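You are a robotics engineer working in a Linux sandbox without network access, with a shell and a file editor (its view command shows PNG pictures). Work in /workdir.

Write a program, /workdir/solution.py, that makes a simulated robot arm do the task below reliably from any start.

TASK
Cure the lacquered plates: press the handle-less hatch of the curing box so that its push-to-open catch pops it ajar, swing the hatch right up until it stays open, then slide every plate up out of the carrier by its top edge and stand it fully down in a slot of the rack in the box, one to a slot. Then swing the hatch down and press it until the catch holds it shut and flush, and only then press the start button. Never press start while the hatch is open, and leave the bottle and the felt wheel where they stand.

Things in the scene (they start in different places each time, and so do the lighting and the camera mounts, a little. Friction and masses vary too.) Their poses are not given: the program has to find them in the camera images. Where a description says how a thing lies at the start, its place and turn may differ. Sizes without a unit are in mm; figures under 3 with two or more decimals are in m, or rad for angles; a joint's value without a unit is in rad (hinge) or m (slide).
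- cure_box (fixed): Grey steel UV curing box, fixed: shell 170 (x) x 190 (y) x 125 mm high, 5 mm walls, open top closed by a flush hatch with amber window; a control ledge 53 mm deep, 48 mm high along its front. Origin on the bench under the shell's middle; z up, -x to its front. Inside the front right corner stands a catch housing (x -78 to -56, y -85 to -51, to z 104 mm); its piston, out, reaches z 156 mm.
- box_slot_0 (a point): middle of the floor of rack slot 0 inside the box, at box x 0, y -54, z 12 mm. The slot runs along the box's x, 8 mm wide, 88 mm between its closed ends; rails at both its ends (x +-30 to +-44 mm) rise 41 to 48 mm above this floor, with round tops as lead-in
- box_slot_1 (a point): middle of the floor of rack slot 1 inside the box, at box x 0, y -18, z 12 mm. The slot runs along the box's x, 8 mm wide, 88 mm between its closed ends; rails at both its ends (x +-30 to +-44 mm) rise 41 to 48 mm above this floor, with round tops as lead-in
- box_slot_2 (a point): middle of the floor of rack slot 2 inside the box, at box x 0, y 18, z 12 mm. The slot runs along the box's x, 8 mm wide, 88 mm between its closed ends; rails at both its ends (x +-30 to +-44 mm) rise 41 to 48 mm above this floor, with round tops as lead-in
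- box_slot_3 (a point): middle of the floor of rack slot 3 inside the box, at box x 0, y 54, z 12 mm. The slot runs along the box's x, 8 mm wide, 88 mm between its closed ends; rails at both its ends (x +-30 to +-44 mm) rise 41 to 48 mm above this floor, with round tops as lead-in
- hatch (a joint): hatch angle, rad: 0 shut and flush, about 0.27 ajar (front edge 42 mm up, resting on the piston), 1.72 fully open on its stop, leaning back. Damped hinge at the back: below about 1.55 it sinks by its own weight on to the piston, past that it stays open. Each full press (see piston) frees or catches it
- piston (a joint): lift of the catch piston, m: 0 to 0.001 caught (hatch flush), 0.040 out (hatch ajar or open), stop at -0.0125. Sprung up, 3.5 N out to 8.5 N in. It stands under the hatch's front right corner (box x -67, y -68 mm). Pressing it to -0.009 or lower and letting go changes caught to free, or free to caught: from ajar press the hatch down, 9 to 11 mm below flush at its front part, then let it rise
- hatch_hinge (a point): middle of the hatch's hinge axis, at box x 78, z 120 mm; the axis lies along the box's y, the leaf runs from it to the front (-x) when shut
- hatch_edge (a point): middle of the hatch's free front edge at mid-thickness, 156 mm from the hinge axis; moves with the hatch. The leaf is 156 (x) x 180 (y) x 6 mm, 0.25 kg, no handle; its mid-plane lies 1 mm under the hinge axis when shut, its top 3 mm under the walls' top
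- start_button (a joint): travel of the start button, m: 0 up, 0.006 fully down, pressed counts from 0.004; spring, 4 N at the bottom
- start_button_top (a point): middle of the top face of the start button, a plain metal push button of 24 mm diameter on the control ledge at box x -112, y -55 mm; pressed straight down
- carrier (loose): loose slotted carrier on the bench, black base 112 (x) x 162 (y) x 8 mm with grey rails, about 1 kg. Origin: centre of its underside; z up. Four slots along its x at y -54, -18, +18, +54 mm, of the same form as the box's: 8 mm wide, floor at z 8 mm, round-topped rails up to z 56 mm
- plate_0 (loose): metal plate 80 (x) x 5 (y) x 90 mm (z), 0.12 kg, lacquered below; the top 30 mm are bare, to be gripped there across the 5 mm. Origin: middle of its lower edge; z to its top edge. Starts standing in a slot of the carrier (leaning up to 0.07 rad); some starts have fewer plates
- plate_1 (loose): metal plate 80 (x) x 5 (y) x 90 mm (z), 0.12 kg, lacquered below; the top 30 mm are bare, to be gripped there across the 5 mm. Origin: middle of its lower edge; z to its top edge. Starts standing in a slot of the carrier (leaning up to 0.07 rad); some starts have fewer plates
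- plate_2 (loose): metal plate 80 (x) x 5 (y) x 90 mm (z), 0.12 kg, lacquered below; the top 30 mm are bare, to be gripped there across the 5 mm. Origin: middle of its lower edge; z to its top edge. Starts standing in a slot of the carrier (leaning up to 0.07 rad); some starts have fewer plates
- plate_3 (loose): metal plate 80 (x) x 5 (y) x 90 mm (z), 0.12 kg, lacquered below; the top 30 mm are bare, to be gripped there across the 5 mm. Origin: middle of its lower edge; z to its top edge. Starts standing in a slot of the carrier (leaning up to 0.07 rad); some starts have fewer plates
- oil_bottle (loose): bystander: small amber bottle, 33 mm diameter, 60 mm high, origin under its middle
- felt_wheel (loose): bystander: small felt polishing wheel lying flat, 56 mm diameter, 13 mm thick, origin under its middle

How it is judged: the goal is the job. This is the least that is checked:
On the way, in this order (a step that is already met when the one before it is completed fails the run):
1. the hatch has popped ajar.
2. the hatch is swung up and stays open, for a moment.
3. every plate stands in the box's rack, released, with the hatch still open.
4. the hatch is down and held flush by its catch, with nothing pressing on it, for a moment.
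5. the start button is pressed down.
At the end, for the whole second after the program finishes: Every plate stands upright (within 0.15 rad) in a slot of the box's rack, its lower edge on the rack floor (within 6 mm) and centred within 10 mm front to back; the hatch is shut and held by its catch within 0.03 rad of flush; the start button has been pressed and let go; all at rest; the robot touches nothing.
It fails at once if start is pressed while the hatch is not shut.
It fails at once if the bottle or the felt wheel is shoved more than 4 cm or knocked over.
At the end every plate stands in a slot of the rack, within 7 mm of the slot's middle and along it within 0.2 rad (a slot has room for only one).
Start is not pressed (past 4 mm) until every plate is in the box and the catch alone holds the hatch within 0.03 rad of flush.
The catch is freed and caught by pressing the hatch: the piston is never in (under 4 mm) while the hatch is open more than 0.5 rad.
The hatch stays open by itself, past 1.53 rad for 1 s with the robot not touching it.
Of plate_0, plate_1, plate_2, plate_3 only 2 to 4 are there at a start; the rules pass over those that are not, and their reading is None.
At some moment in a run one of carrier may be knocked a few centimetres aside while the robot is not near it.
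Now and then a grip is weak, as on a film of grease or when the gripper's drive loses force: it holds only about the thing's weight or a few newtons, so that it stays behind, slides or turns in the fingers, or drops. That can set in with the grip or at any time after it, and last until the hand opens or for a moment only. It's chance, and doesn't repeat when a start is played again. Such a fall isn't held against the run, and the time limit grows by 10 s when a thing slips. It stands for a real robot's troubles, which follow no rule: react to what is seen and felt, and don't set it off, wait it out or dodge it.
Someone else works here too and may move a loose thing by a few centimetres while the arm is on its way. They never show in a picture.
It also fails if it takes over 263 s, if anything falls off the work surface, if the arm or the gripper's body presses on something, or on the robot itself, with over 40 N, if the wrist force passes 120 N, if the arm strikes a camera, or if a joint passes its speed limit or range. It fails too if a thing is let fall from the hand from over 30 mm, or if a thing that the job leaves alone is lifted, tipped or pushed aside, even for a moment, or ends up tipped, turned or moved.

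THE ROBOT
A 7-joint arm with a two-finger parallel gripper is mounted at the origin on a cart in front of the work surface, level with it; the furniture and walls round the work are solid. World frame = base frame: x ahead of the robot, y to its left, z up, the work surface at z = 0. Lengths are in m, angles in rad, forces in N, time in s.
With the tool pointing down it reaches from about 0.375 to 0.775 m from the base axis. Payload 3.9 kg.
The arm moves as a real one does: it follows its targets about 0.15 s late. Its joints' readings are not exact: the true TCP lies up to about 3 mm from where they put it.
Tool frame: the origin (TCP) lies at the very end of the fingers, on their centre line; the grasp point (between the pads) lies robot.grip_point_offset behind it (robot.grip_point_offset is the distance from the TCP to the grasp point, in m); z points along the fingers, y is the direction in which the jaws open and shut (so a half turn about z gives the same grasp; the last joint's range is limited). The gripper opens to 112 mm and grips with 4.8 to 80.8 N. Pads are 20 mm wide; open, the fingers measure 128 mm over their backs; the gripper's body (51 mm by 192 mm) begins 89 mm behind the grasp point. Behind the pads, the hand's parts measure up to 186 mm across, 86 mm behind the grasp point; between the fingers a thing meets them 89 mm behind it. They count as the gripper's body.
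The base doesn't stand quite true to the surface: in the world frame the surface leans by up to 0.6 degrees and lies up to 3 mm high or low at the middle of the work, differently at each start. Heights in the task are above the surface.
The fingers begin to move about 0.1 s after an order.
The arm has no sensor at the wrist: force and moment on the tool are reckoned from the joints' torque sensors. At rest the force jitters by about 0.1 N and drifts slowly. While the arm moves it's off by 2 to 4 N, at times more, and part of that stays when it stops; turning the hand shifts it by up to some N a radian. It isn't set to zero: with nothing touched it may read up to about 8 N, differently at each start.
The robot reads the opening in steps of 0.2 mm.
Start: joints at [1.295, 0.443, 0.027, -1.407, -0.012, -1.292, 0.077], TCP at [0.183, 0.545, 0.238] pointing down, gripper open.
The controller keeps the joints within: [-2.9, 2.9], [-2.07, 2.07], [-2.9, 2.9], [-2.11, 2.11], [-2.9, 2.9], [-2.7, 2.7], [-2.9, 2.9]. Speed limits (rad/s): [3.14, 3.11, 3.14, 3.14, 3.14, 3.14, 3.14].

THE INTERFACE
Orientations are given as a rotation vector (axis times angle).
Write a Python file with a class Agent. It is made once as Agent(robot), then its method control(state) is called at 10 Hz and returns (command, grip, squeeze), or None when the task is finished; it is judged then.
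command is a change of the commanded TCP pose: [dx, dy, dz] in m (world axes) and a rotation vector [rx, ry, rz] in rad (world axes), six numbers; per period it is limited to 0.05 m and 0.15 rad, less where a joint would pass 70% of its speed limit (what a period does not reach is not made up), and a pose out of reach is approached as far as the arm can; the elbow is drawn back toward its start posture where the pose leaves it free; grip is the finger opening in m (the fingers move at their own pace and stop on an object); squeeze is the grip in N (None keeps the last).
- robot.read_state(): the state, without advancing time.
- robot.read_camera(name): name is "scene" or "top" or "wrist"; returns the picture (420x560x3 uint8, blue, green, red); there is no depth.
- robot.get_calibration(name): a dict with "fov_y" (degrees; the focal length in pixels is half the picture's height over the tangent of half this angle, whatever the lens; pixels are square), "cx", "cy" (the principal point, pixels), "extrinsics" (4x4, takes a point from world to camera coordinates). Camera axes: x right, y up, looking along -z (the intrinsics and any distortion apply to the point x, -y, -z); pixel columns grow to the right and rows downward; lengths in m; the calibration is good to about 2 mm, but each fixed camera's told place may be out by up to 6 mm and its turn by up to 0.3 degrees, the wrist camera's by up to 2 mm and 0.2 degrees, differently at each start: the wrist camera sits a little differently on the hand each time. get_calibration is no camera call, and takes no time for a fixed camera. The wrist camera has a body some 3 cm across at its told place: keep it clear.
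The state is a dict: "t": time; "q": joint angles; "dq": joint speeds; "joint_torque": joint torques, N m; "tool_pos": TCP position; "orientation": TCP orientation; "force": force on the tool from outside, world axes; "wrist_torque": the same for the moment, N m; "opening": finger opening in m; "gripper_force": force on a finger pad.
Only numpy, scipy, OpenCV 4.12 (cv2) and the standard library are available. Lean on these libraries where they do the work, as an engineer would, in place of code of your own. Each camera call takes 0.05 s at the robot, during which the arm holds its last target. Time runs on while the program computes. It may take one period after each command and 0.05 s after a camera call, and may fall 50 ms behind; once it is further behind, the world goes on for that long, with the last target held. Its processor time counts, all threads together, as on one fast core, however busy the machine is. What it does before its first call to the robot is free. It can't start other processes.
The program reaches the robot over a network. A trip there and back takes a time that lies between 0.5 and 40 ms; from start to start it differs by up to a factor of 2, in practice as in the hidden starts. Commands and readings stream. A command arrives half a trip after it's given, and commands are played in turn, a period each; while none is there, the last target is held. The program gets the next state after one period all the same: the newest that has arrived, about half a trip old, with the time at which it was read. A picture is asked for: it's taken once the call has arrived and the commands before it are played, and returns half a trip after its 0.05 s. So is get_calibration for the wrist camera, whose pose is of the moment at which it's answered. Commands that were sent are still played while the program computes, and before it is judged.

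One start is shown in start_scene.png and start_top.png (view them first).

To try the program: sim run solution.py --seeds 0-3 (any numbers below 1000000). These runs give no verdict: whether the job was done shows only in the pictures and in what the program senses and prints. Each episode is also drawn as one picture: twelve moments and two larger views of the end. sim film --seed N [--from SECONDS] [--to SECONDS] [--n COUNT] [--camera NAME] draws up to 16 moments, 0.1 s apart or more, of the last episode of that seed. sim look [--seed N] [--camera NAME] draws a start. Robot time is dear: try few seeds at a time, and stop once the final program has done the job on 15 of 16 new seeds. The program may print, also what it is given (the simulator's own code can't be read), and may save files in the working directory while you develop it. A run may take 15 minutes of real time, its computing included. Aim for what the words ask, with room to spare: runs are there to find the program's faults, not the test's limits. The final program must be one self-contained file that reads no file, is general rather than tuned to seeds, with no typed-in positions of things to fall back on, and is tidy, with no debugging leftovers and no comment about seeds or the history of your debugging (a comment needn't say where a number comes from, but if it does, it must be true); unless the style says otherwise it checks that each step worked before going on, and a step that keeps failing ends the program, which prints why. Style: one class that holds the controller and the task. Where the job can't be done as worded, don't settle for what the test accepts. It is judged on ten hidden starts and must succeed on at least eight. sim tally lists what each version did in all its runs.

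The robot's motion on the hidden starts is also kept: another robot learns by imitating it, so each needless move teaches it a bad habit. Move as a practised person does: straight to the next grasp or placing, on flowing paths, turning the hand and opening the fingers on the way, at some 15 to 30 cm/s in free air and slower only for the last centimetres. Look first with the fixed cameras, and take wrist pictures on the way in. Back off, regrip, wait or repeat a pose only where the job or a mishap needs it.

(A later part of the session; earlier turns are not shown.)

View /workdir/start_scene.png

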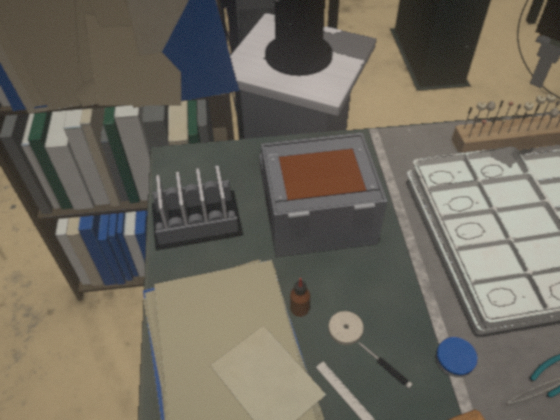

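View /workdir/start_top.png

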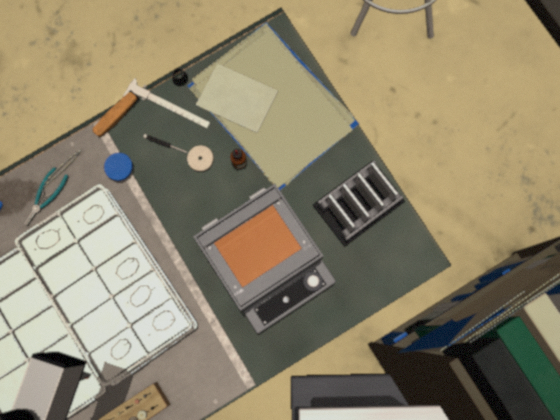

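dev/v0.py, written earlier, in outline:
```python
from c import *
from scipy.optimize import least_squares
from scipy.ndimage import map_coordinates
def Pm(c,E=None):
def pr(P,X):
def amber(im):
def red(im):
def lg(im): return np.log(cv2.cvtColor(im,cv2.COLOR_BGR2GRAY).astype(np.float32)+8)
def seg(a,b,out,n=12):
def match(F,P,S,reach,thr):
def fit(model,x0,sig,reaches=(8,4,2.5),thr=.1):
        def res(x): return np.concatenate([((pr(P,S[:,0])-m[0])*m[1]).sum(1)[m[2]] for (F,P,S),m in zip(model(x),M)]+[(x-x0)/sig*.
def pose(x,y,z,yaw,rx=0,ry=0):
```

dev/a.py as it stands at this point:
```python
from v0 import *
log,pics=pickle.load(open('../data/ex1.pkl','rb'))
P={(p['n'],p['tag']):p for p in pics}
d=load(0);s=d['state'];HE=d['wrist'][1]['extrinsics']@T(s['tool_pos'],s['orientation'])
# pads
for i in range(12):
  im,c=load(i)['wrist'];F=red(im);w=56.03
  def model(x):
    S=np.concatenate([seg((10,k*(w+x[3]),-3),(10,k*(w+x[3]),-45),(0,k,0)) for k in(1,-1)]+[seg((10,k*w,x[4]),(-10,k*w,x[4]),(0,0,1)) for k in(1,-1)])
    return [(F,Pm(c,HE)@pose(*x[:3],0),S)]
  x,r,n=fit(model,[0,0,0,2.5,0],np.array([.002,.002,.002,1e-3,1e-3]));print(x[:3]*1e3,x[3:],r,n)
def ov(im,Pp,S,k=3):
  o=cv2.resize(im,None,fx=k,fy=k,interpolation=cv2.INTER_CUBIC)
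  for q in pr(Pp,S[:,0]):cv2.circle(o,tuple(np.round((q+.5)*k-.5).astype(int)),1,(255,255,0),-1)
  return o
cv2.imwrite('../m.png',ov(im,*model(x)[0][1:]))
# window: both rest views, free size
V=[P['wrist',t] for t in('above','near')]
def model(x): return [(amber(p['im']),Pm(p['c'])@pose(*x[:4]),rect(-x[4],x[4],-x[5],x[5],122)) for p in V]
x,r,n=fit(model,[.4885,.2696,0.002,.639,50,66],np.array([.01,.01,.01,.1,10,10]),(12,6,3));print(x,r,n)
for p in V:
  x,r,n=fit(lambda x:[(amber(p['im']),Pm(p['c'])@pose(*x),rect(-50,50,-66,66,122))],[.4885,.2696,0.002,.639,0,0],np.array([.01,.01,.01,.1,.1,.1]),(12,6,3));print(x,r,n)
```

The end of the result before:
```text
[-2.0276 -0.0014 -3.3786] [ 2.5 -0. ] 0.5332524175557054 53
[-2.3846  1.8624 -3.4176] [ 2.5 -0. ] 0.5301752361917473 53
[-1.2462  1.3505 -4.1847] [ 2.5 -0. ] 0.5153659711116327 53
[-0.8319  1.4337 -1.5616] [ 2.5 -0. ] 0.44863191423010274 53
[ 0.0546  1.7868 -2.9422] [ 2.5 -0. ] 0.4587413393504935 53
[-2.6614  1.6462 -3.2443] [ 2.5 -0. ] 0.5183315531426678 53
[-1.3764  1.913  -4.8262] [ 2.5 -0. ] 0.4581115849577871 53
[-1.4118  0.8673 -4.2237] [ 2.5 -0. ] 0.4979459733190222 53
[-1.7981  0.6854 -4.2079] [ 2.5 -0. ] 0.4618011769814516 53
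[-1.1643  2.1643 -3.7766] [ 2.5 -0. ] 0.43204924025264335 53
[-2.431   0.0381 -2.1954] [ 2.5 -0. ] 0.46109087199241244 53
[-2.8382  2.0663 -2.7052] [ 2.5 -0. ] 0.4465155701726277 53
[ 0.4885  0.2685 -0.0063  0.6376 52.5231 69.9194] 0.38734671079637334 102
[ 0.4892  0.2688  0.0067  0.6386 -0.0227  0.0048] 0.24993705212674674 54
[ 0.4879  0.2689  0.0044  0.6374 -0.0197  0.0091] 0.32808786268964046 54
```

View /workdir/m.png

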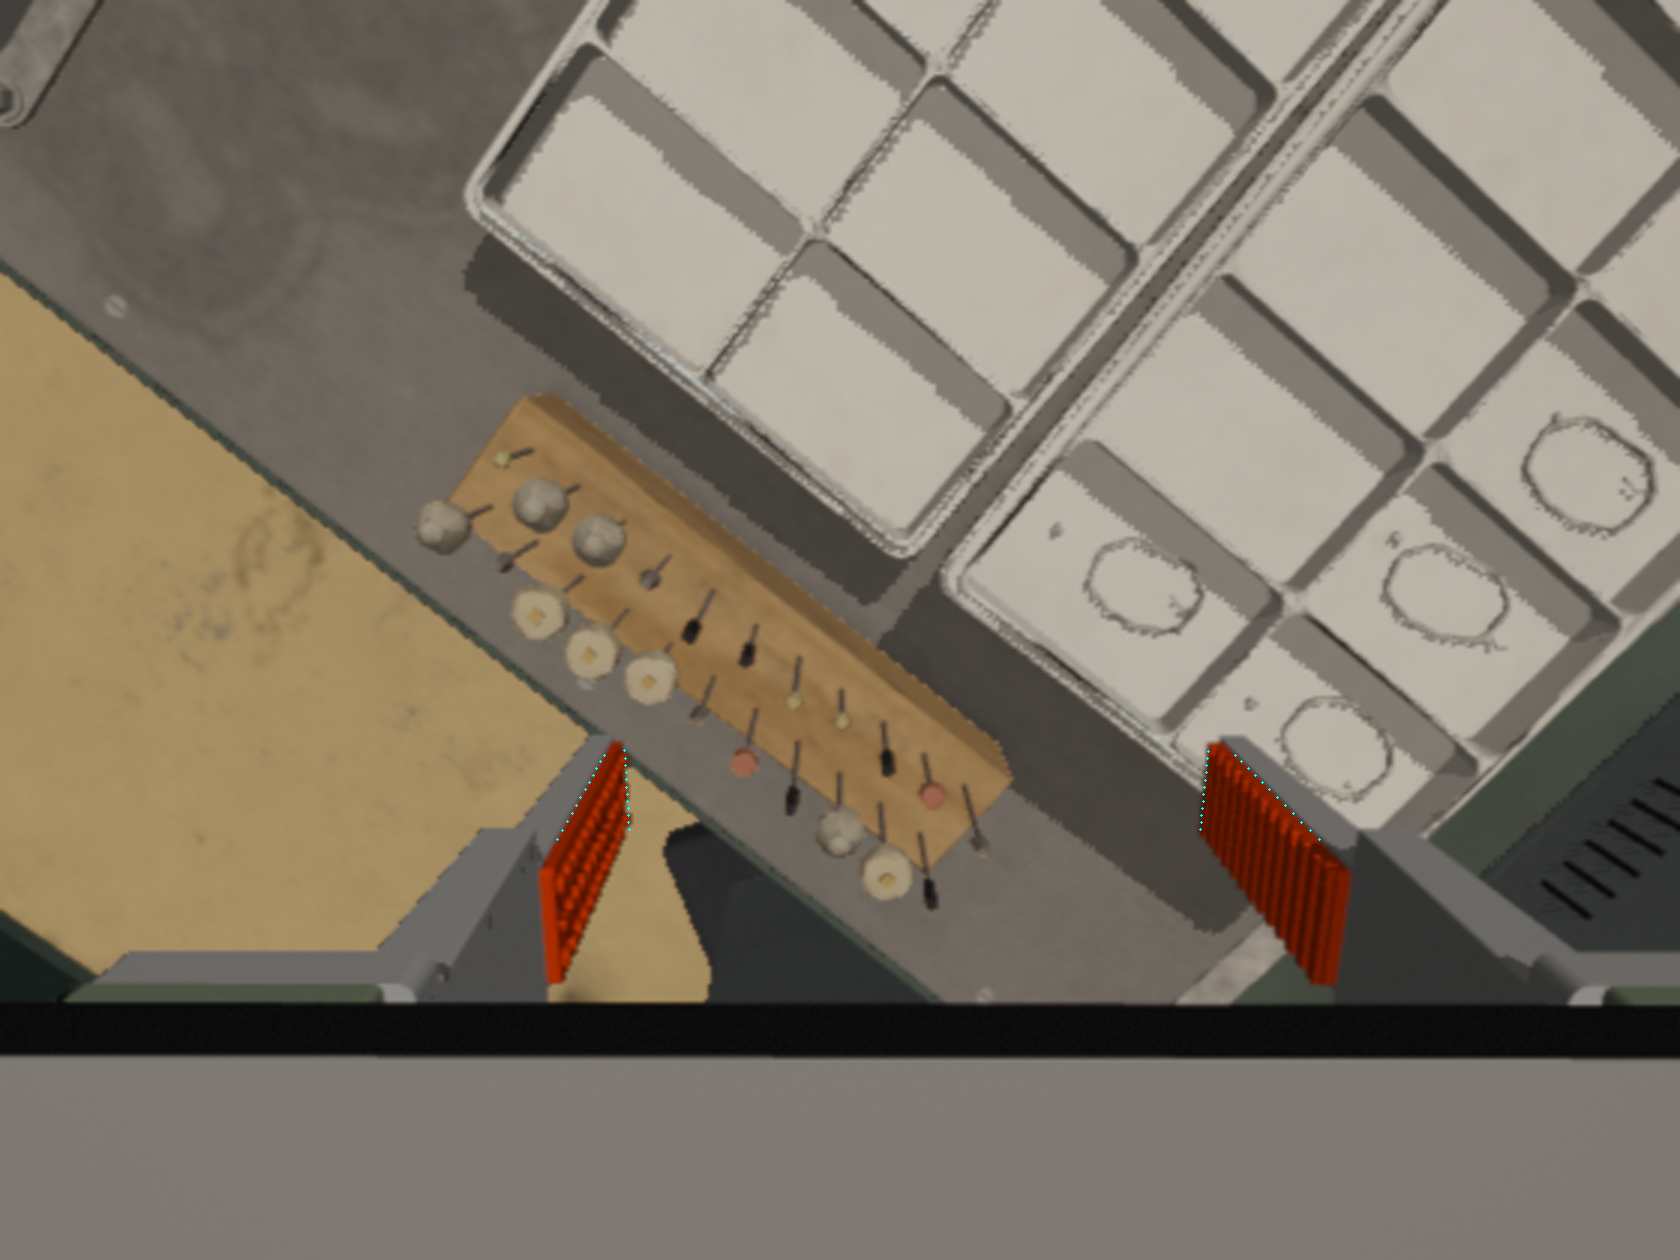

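```bash
cd /workdir/dev; cat > a.py <<'E'
from v0 import *
log,pics=pickle.load(open('../data/ex1.pkl','rb'))
P={(p['n'],p['tag']):p for p in pics}
g=cv2.cvtColor(P['wrist','above']['im'],cv2.COLOR_BGR2GRAY).astype(float)
for u in range(10,560,45):
  c=g[345:360,u-8:u+8].mean(1);d=np.diff(c);d=np.clip(d-3,0,None);print(u,round((d*np.arange(len(d))).sum()/d.sum(),2),end='; ')
print()
def ov(im,Pp,S,k=3):
  o=cv2.resize(im,None,fx=k,fy=k,interpolation=cv2.INTER_CUBIC)
  for q in pr(Pp,S[:,0]):cv2.circle(o,tuple(np.round((q+.5)*k-.5).astype(int)),1,(255,255,0),-1)
  return o
def corners(im):
  F=amber(im);m=(F>.55).astype(np.uint8);cs,_=cv2.findContours(m,0,1);b=max(cs,key=cv2.contourArea);return cv2.approxPolyDP(b,6,True)[:,0]
for t in('above','near','pressed'):
  p=P['wrist',t];C=corners(p['im']);print(t,np.linalg.inv(p['c']['extrinsics'])[:3,3],p['st']['tool_pos']);print(np.array([np.linalg.inv(pose(.4885,.269,0,.638))@np.r_[back(p['c'],*c,.1245),1] for c in C])[:,:2].ravel()*1e3)
O=[]
for t,zz in(('above',.0025),('near',.0025),('open',.0025),('open2',.0025)):
  p=P['wrist',t];Q=Pm(p['c'])@pose(.4885,.269,zz,.638)
  S=[rect(-85,85,-95,95,125),rect(-80,80,-90,90,125)]+([rect(-50,50,-66,66,122)] if t[0]!='o' else [rect(44,48,-74,74,60),rect(-48,-44,-74,74,60)]+[rect(30,44,y-4,y+4,46) for y in(-54,-18,18,54)])
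  O.append(ov(p['im'],Q,np.concatenate(S))[:1000,400:1600])
cv2.imwrite('../m.png',np.vstack([np.hstack(O[:2]),np.hstack(O[2:])]))
E
python3 a.py
```

View /workdir/m.png

```text
10 6.72; 55 6.57; 100 6.58; 145 6.57; 190 6.42; 235 6.28; 280 6.26; 325 6.27; 370 6.05; 415 6.08; 460 6.06; 505 6.06; 550 5.78; 
above [0.4766 0.3241 0.3806] [0.4205 0.2651 0.1893]
[ 50.4537 -64.9461  47.7147  59.9725  43.0544  48.2972  41.9149  67.0123 -49.5698  67.9187 -49.256  -65.2104]
near [0.476  0.3167 0.3233] [0.4206 0.2574 0.1321]
[ 49.273   67.6563 -49.4014  68.6476 -49.0468 -64.9897  50.0781 -64.7363  49.7716  62.3878  45.3688  64.5943]
pressed [0.4763 0.3166 0.3022] [0.4213 0.2572 0.1108]
[ 49.8682  67.9465 -44.5538  66.8169 -44.3231 -57.941   50.1857 -62.9886]
```

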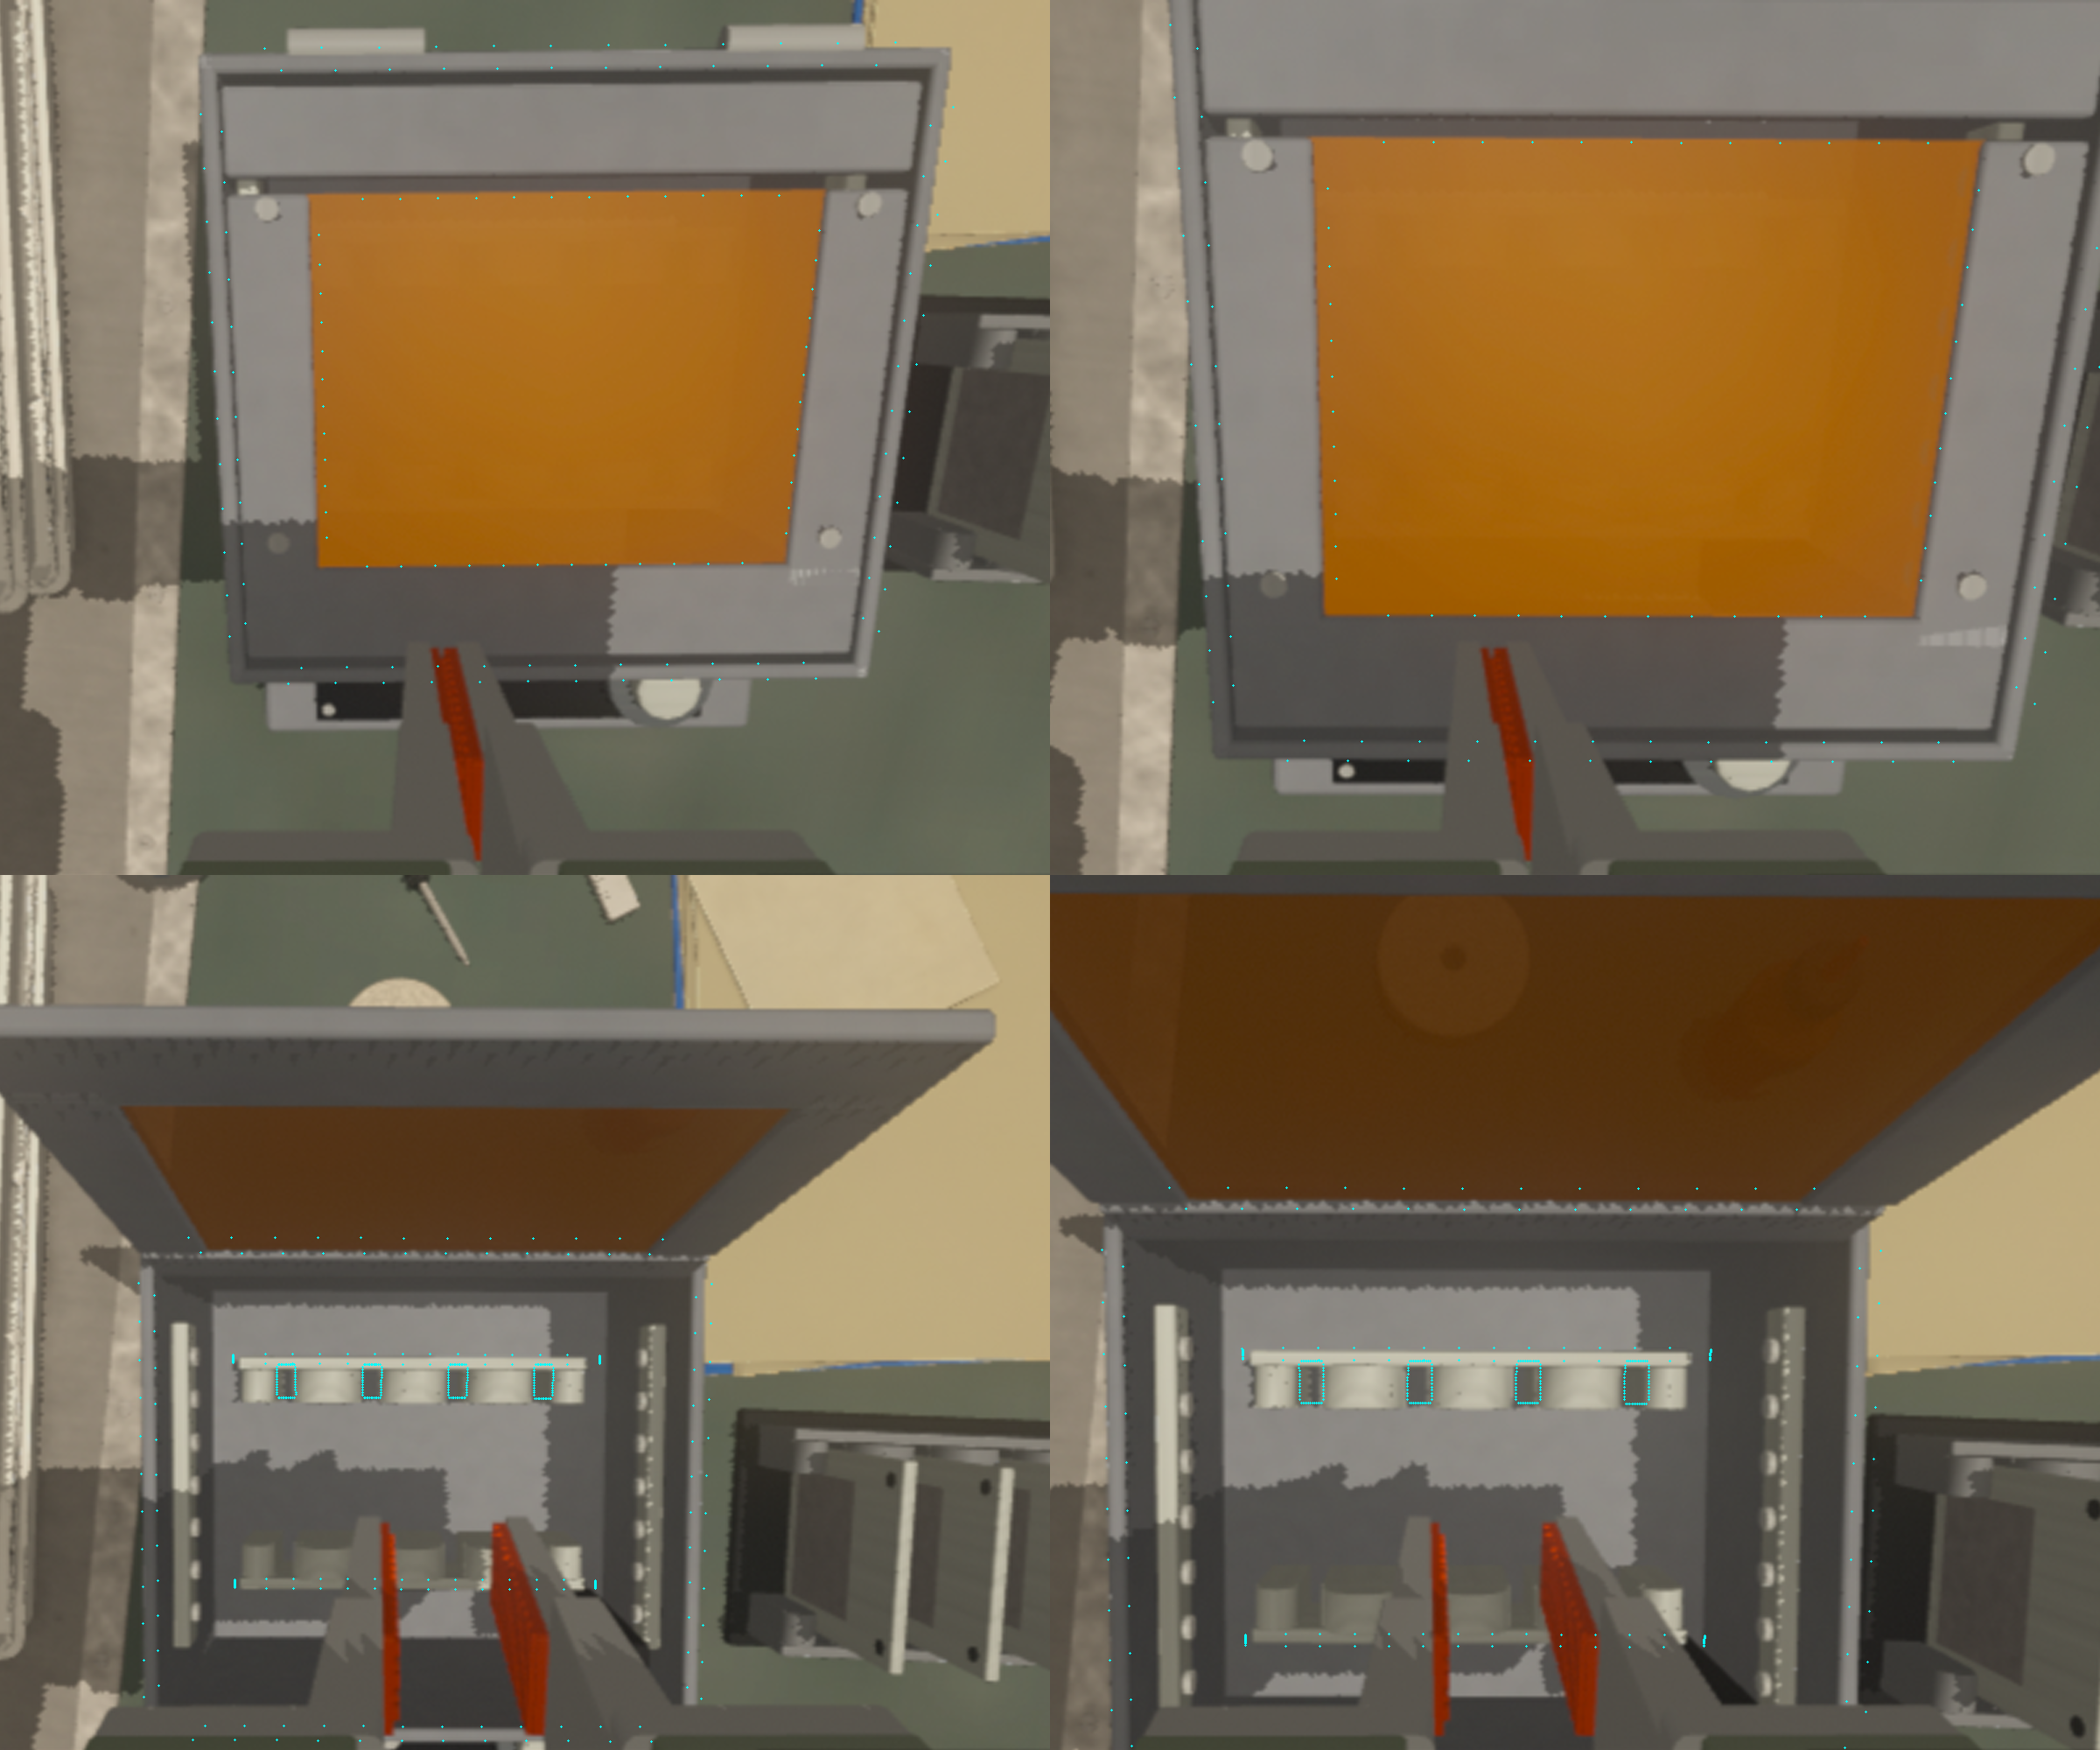

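```bash
cd /workdir/dev; cat > a.py <<'E'
from v0 import *
from scipy.interpolate import CubicSpline
log,pics=pickle.load(open('../data/ex1.pkl','rb'))
P={(p['n'],p['tag']):p for p in pics}
d=load(0);s=d['state'];HE=d['wrist'][1]['extrinsics']@T(s['tool_pos'],s['orientation'])
def ov(im,Pp,S,k=3):
  o=cv2.resize(im,None,fx=k,fy=k,interpolation=cv2.INTER_CUBIC)
  for q in pr(Pp,S[:,0]):cv2.circle(o,tuple(np.round((q+.5)*k-.5).astype(int)),2,(255,255,0),-1)
  return o
O=[]
for p in [P['wrist','above']]:
  def model(x):
    Q=Pm(p['c'])@pose(*x[:6])
    return [(amber(p['im']),Q,rect(x[6],x[7],-x[8],x[8],122)),(lg(p['im']),Q,rect(-85,85,-95,95,124.5)[12:])]
  x,r,n=fit(model,[.488,.2698,0.00,.639,0,0,-50,51,68],np.array([.01,.01,.01,.1,.02,.02,10,10,10]),(3,2,2),.06);print(x,r,n)
  O.append(ov(p['im'],model(x)[0][1],np.concatenate([m[2] for m in model(x)]))[:900,500:1600])
bx=x
for t in('above','near'):
  p=P['wrist',t]
  x,r,n=fit(lambda x:[(amber(p['im']),Pm(p['c'])@pose(*x),rect(-50.5,51,-68,68,122))],[.4885,.2696,0.002,.639,0,0],np.array([.01,.01,.01,.1,.01,.01]),(12,6,3));print(x,r,n)
# timing
ts=[l['t'] for l in log[:40]]+[p['st']['t'] for p in pics[3:6]];X=[np.r_[l['tool_pos'],l['orientation']] for l in log[:40]]+[np.r_[p['st']['tool_pos'],p['st']['orientation']] for p in pics[3:6]]
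k=np.argsort(ts);ts=np.array(ts)[k];X=np.array(X)[k]
X[:,3:]=(R.from_rotvec(X[:,3:])*R.from_rotvec(X[0,3:]).inv()).as_rotvec()
cs=CubicSpline(ts,X)
for p in pics[4:6]:
 for dt in(-.06,-.05,-.025,0):
  y=cs(p['st']['t']+dt);E=HE@np.linalg.inv(T(y[:3],(R.from_rotvec(y[3:])*R.from_rotvec(log[0]['orientation'])).as_rotvec()))
  x,r,n=fit(lambda x:[(amber(p['im']),Pm(d['wrist'][1],E)@pose(*x),rect(-50.5,51,-68,68,122))],[.4885,.2696,0.002,.639,0,0],np.array([.01,.01,.01,.1,.01,.01]),(16,6,3));print(dt,x,r,n)
# carrier
V=[P['wrist','open'],P['wrist','open2'],P['wrist','carrier']]
for p in V[::2]:
  Q=Pm(p['c'])@pose(.6268,.0705,0,.605)
  S=np.concatenate([rect(-56,56,-81,81,8),rect(44,48,-70,70,56),rect(-48,-44,-70,70,56)]+[rect(-40,40,y-2.5,y+2.5,98) for y in(-54,-18,18,54)])
  O.append(ov(p['im'],Q,S)[300:1200,580:])
O.append(O[0]*0)
cv2.imwrite('../m.png',np.vstack([np.hstack(O[:2]),np.hstack(O[2:])]))
# button
def tri(obs):
  return least_squares(lambda X:np.concatenate([pr(Q,X)-u for Q,u in obs]),np.array([-.112,-.055,.05])).x
Q=Pm(P['wrist','above']['c'])@pose(*bx[:6])
for z in(48,52,56,60):print(z,pr(Q,np.array([[-112,-55,z],[-124,-55,z],[-112,-67,z],[-112,-43,z]])*1e-3).ravel())
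g=P['wrist','above']['im'][:,:,1];print(np.nonzero(g[266,360:420]>170)[0][[0,-1]]+360,np.nonzero(g[258:290,388]>170)[0][[0,-1]]+258)
E
python3 a.py
```

View /workdir/m.png

```text
[  0.4868   0.2679   0.0008   0.6372  -0.0048   0.0121 -49.8043  52.1506  67.8313] 0.23100205990128933 83
[0.4859 0.2703 0.0015 0.6367 0.0171 0.0145] 0.1695760887524385 54
[0.4854 0.2701 0.0003 0.6365 0.0148 0.0164] 0.21201449575056922 54
-0.06 [0.4863 0.2699 0.0013 0.6375 0.0102 0.0128] 0.12128099900644827 54
-0.05 [0.4874 0.2682 0.0012 0.6343 0.0103 0.0125] 0.12065071129249252 54
-0.025 [0.49   0.264  0.001  0.6267 0.0103 0.0119] 0.12190704125247134 54
0 [0.4923 0.26   0.0007 0.6196 0.0102 0.0116] 0.1262721493405374 54
-0.06 [0.4858 0.2702 0.0012 0.6374 0.0148 0.0131] 0.1333232727569136 54
-0.05 [0.4865 0.269  0.001  0.6352 0.0147 0.0133] 0.13331930911813336 54
-0.025 [0.4882 0.266  0.0004 0.63   0.0146 0.0137] 0.13449984256758682 54
0 [ 0.4897  0.2633 -0.0001  0.6253  0.0144  0.0141] 0.1371502580568837 54
48 [381.6315 254.518  380.8445 265.5197 393.4972 254.442  369.7703 254.594 ]
52 [382.7817 256.0025 381.9764 267.1121 394.7788 255.9259 370.7892 256.079 ]
56 [383.9576 257.5201 383.1333 268.7398 396.089  257.443  371.8309 257.5972]
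60 [385.1601 259.0721 384.3161 270.404  397.4289 258.9943 372.8962 259.1497]
[378 397] [259 272]
```

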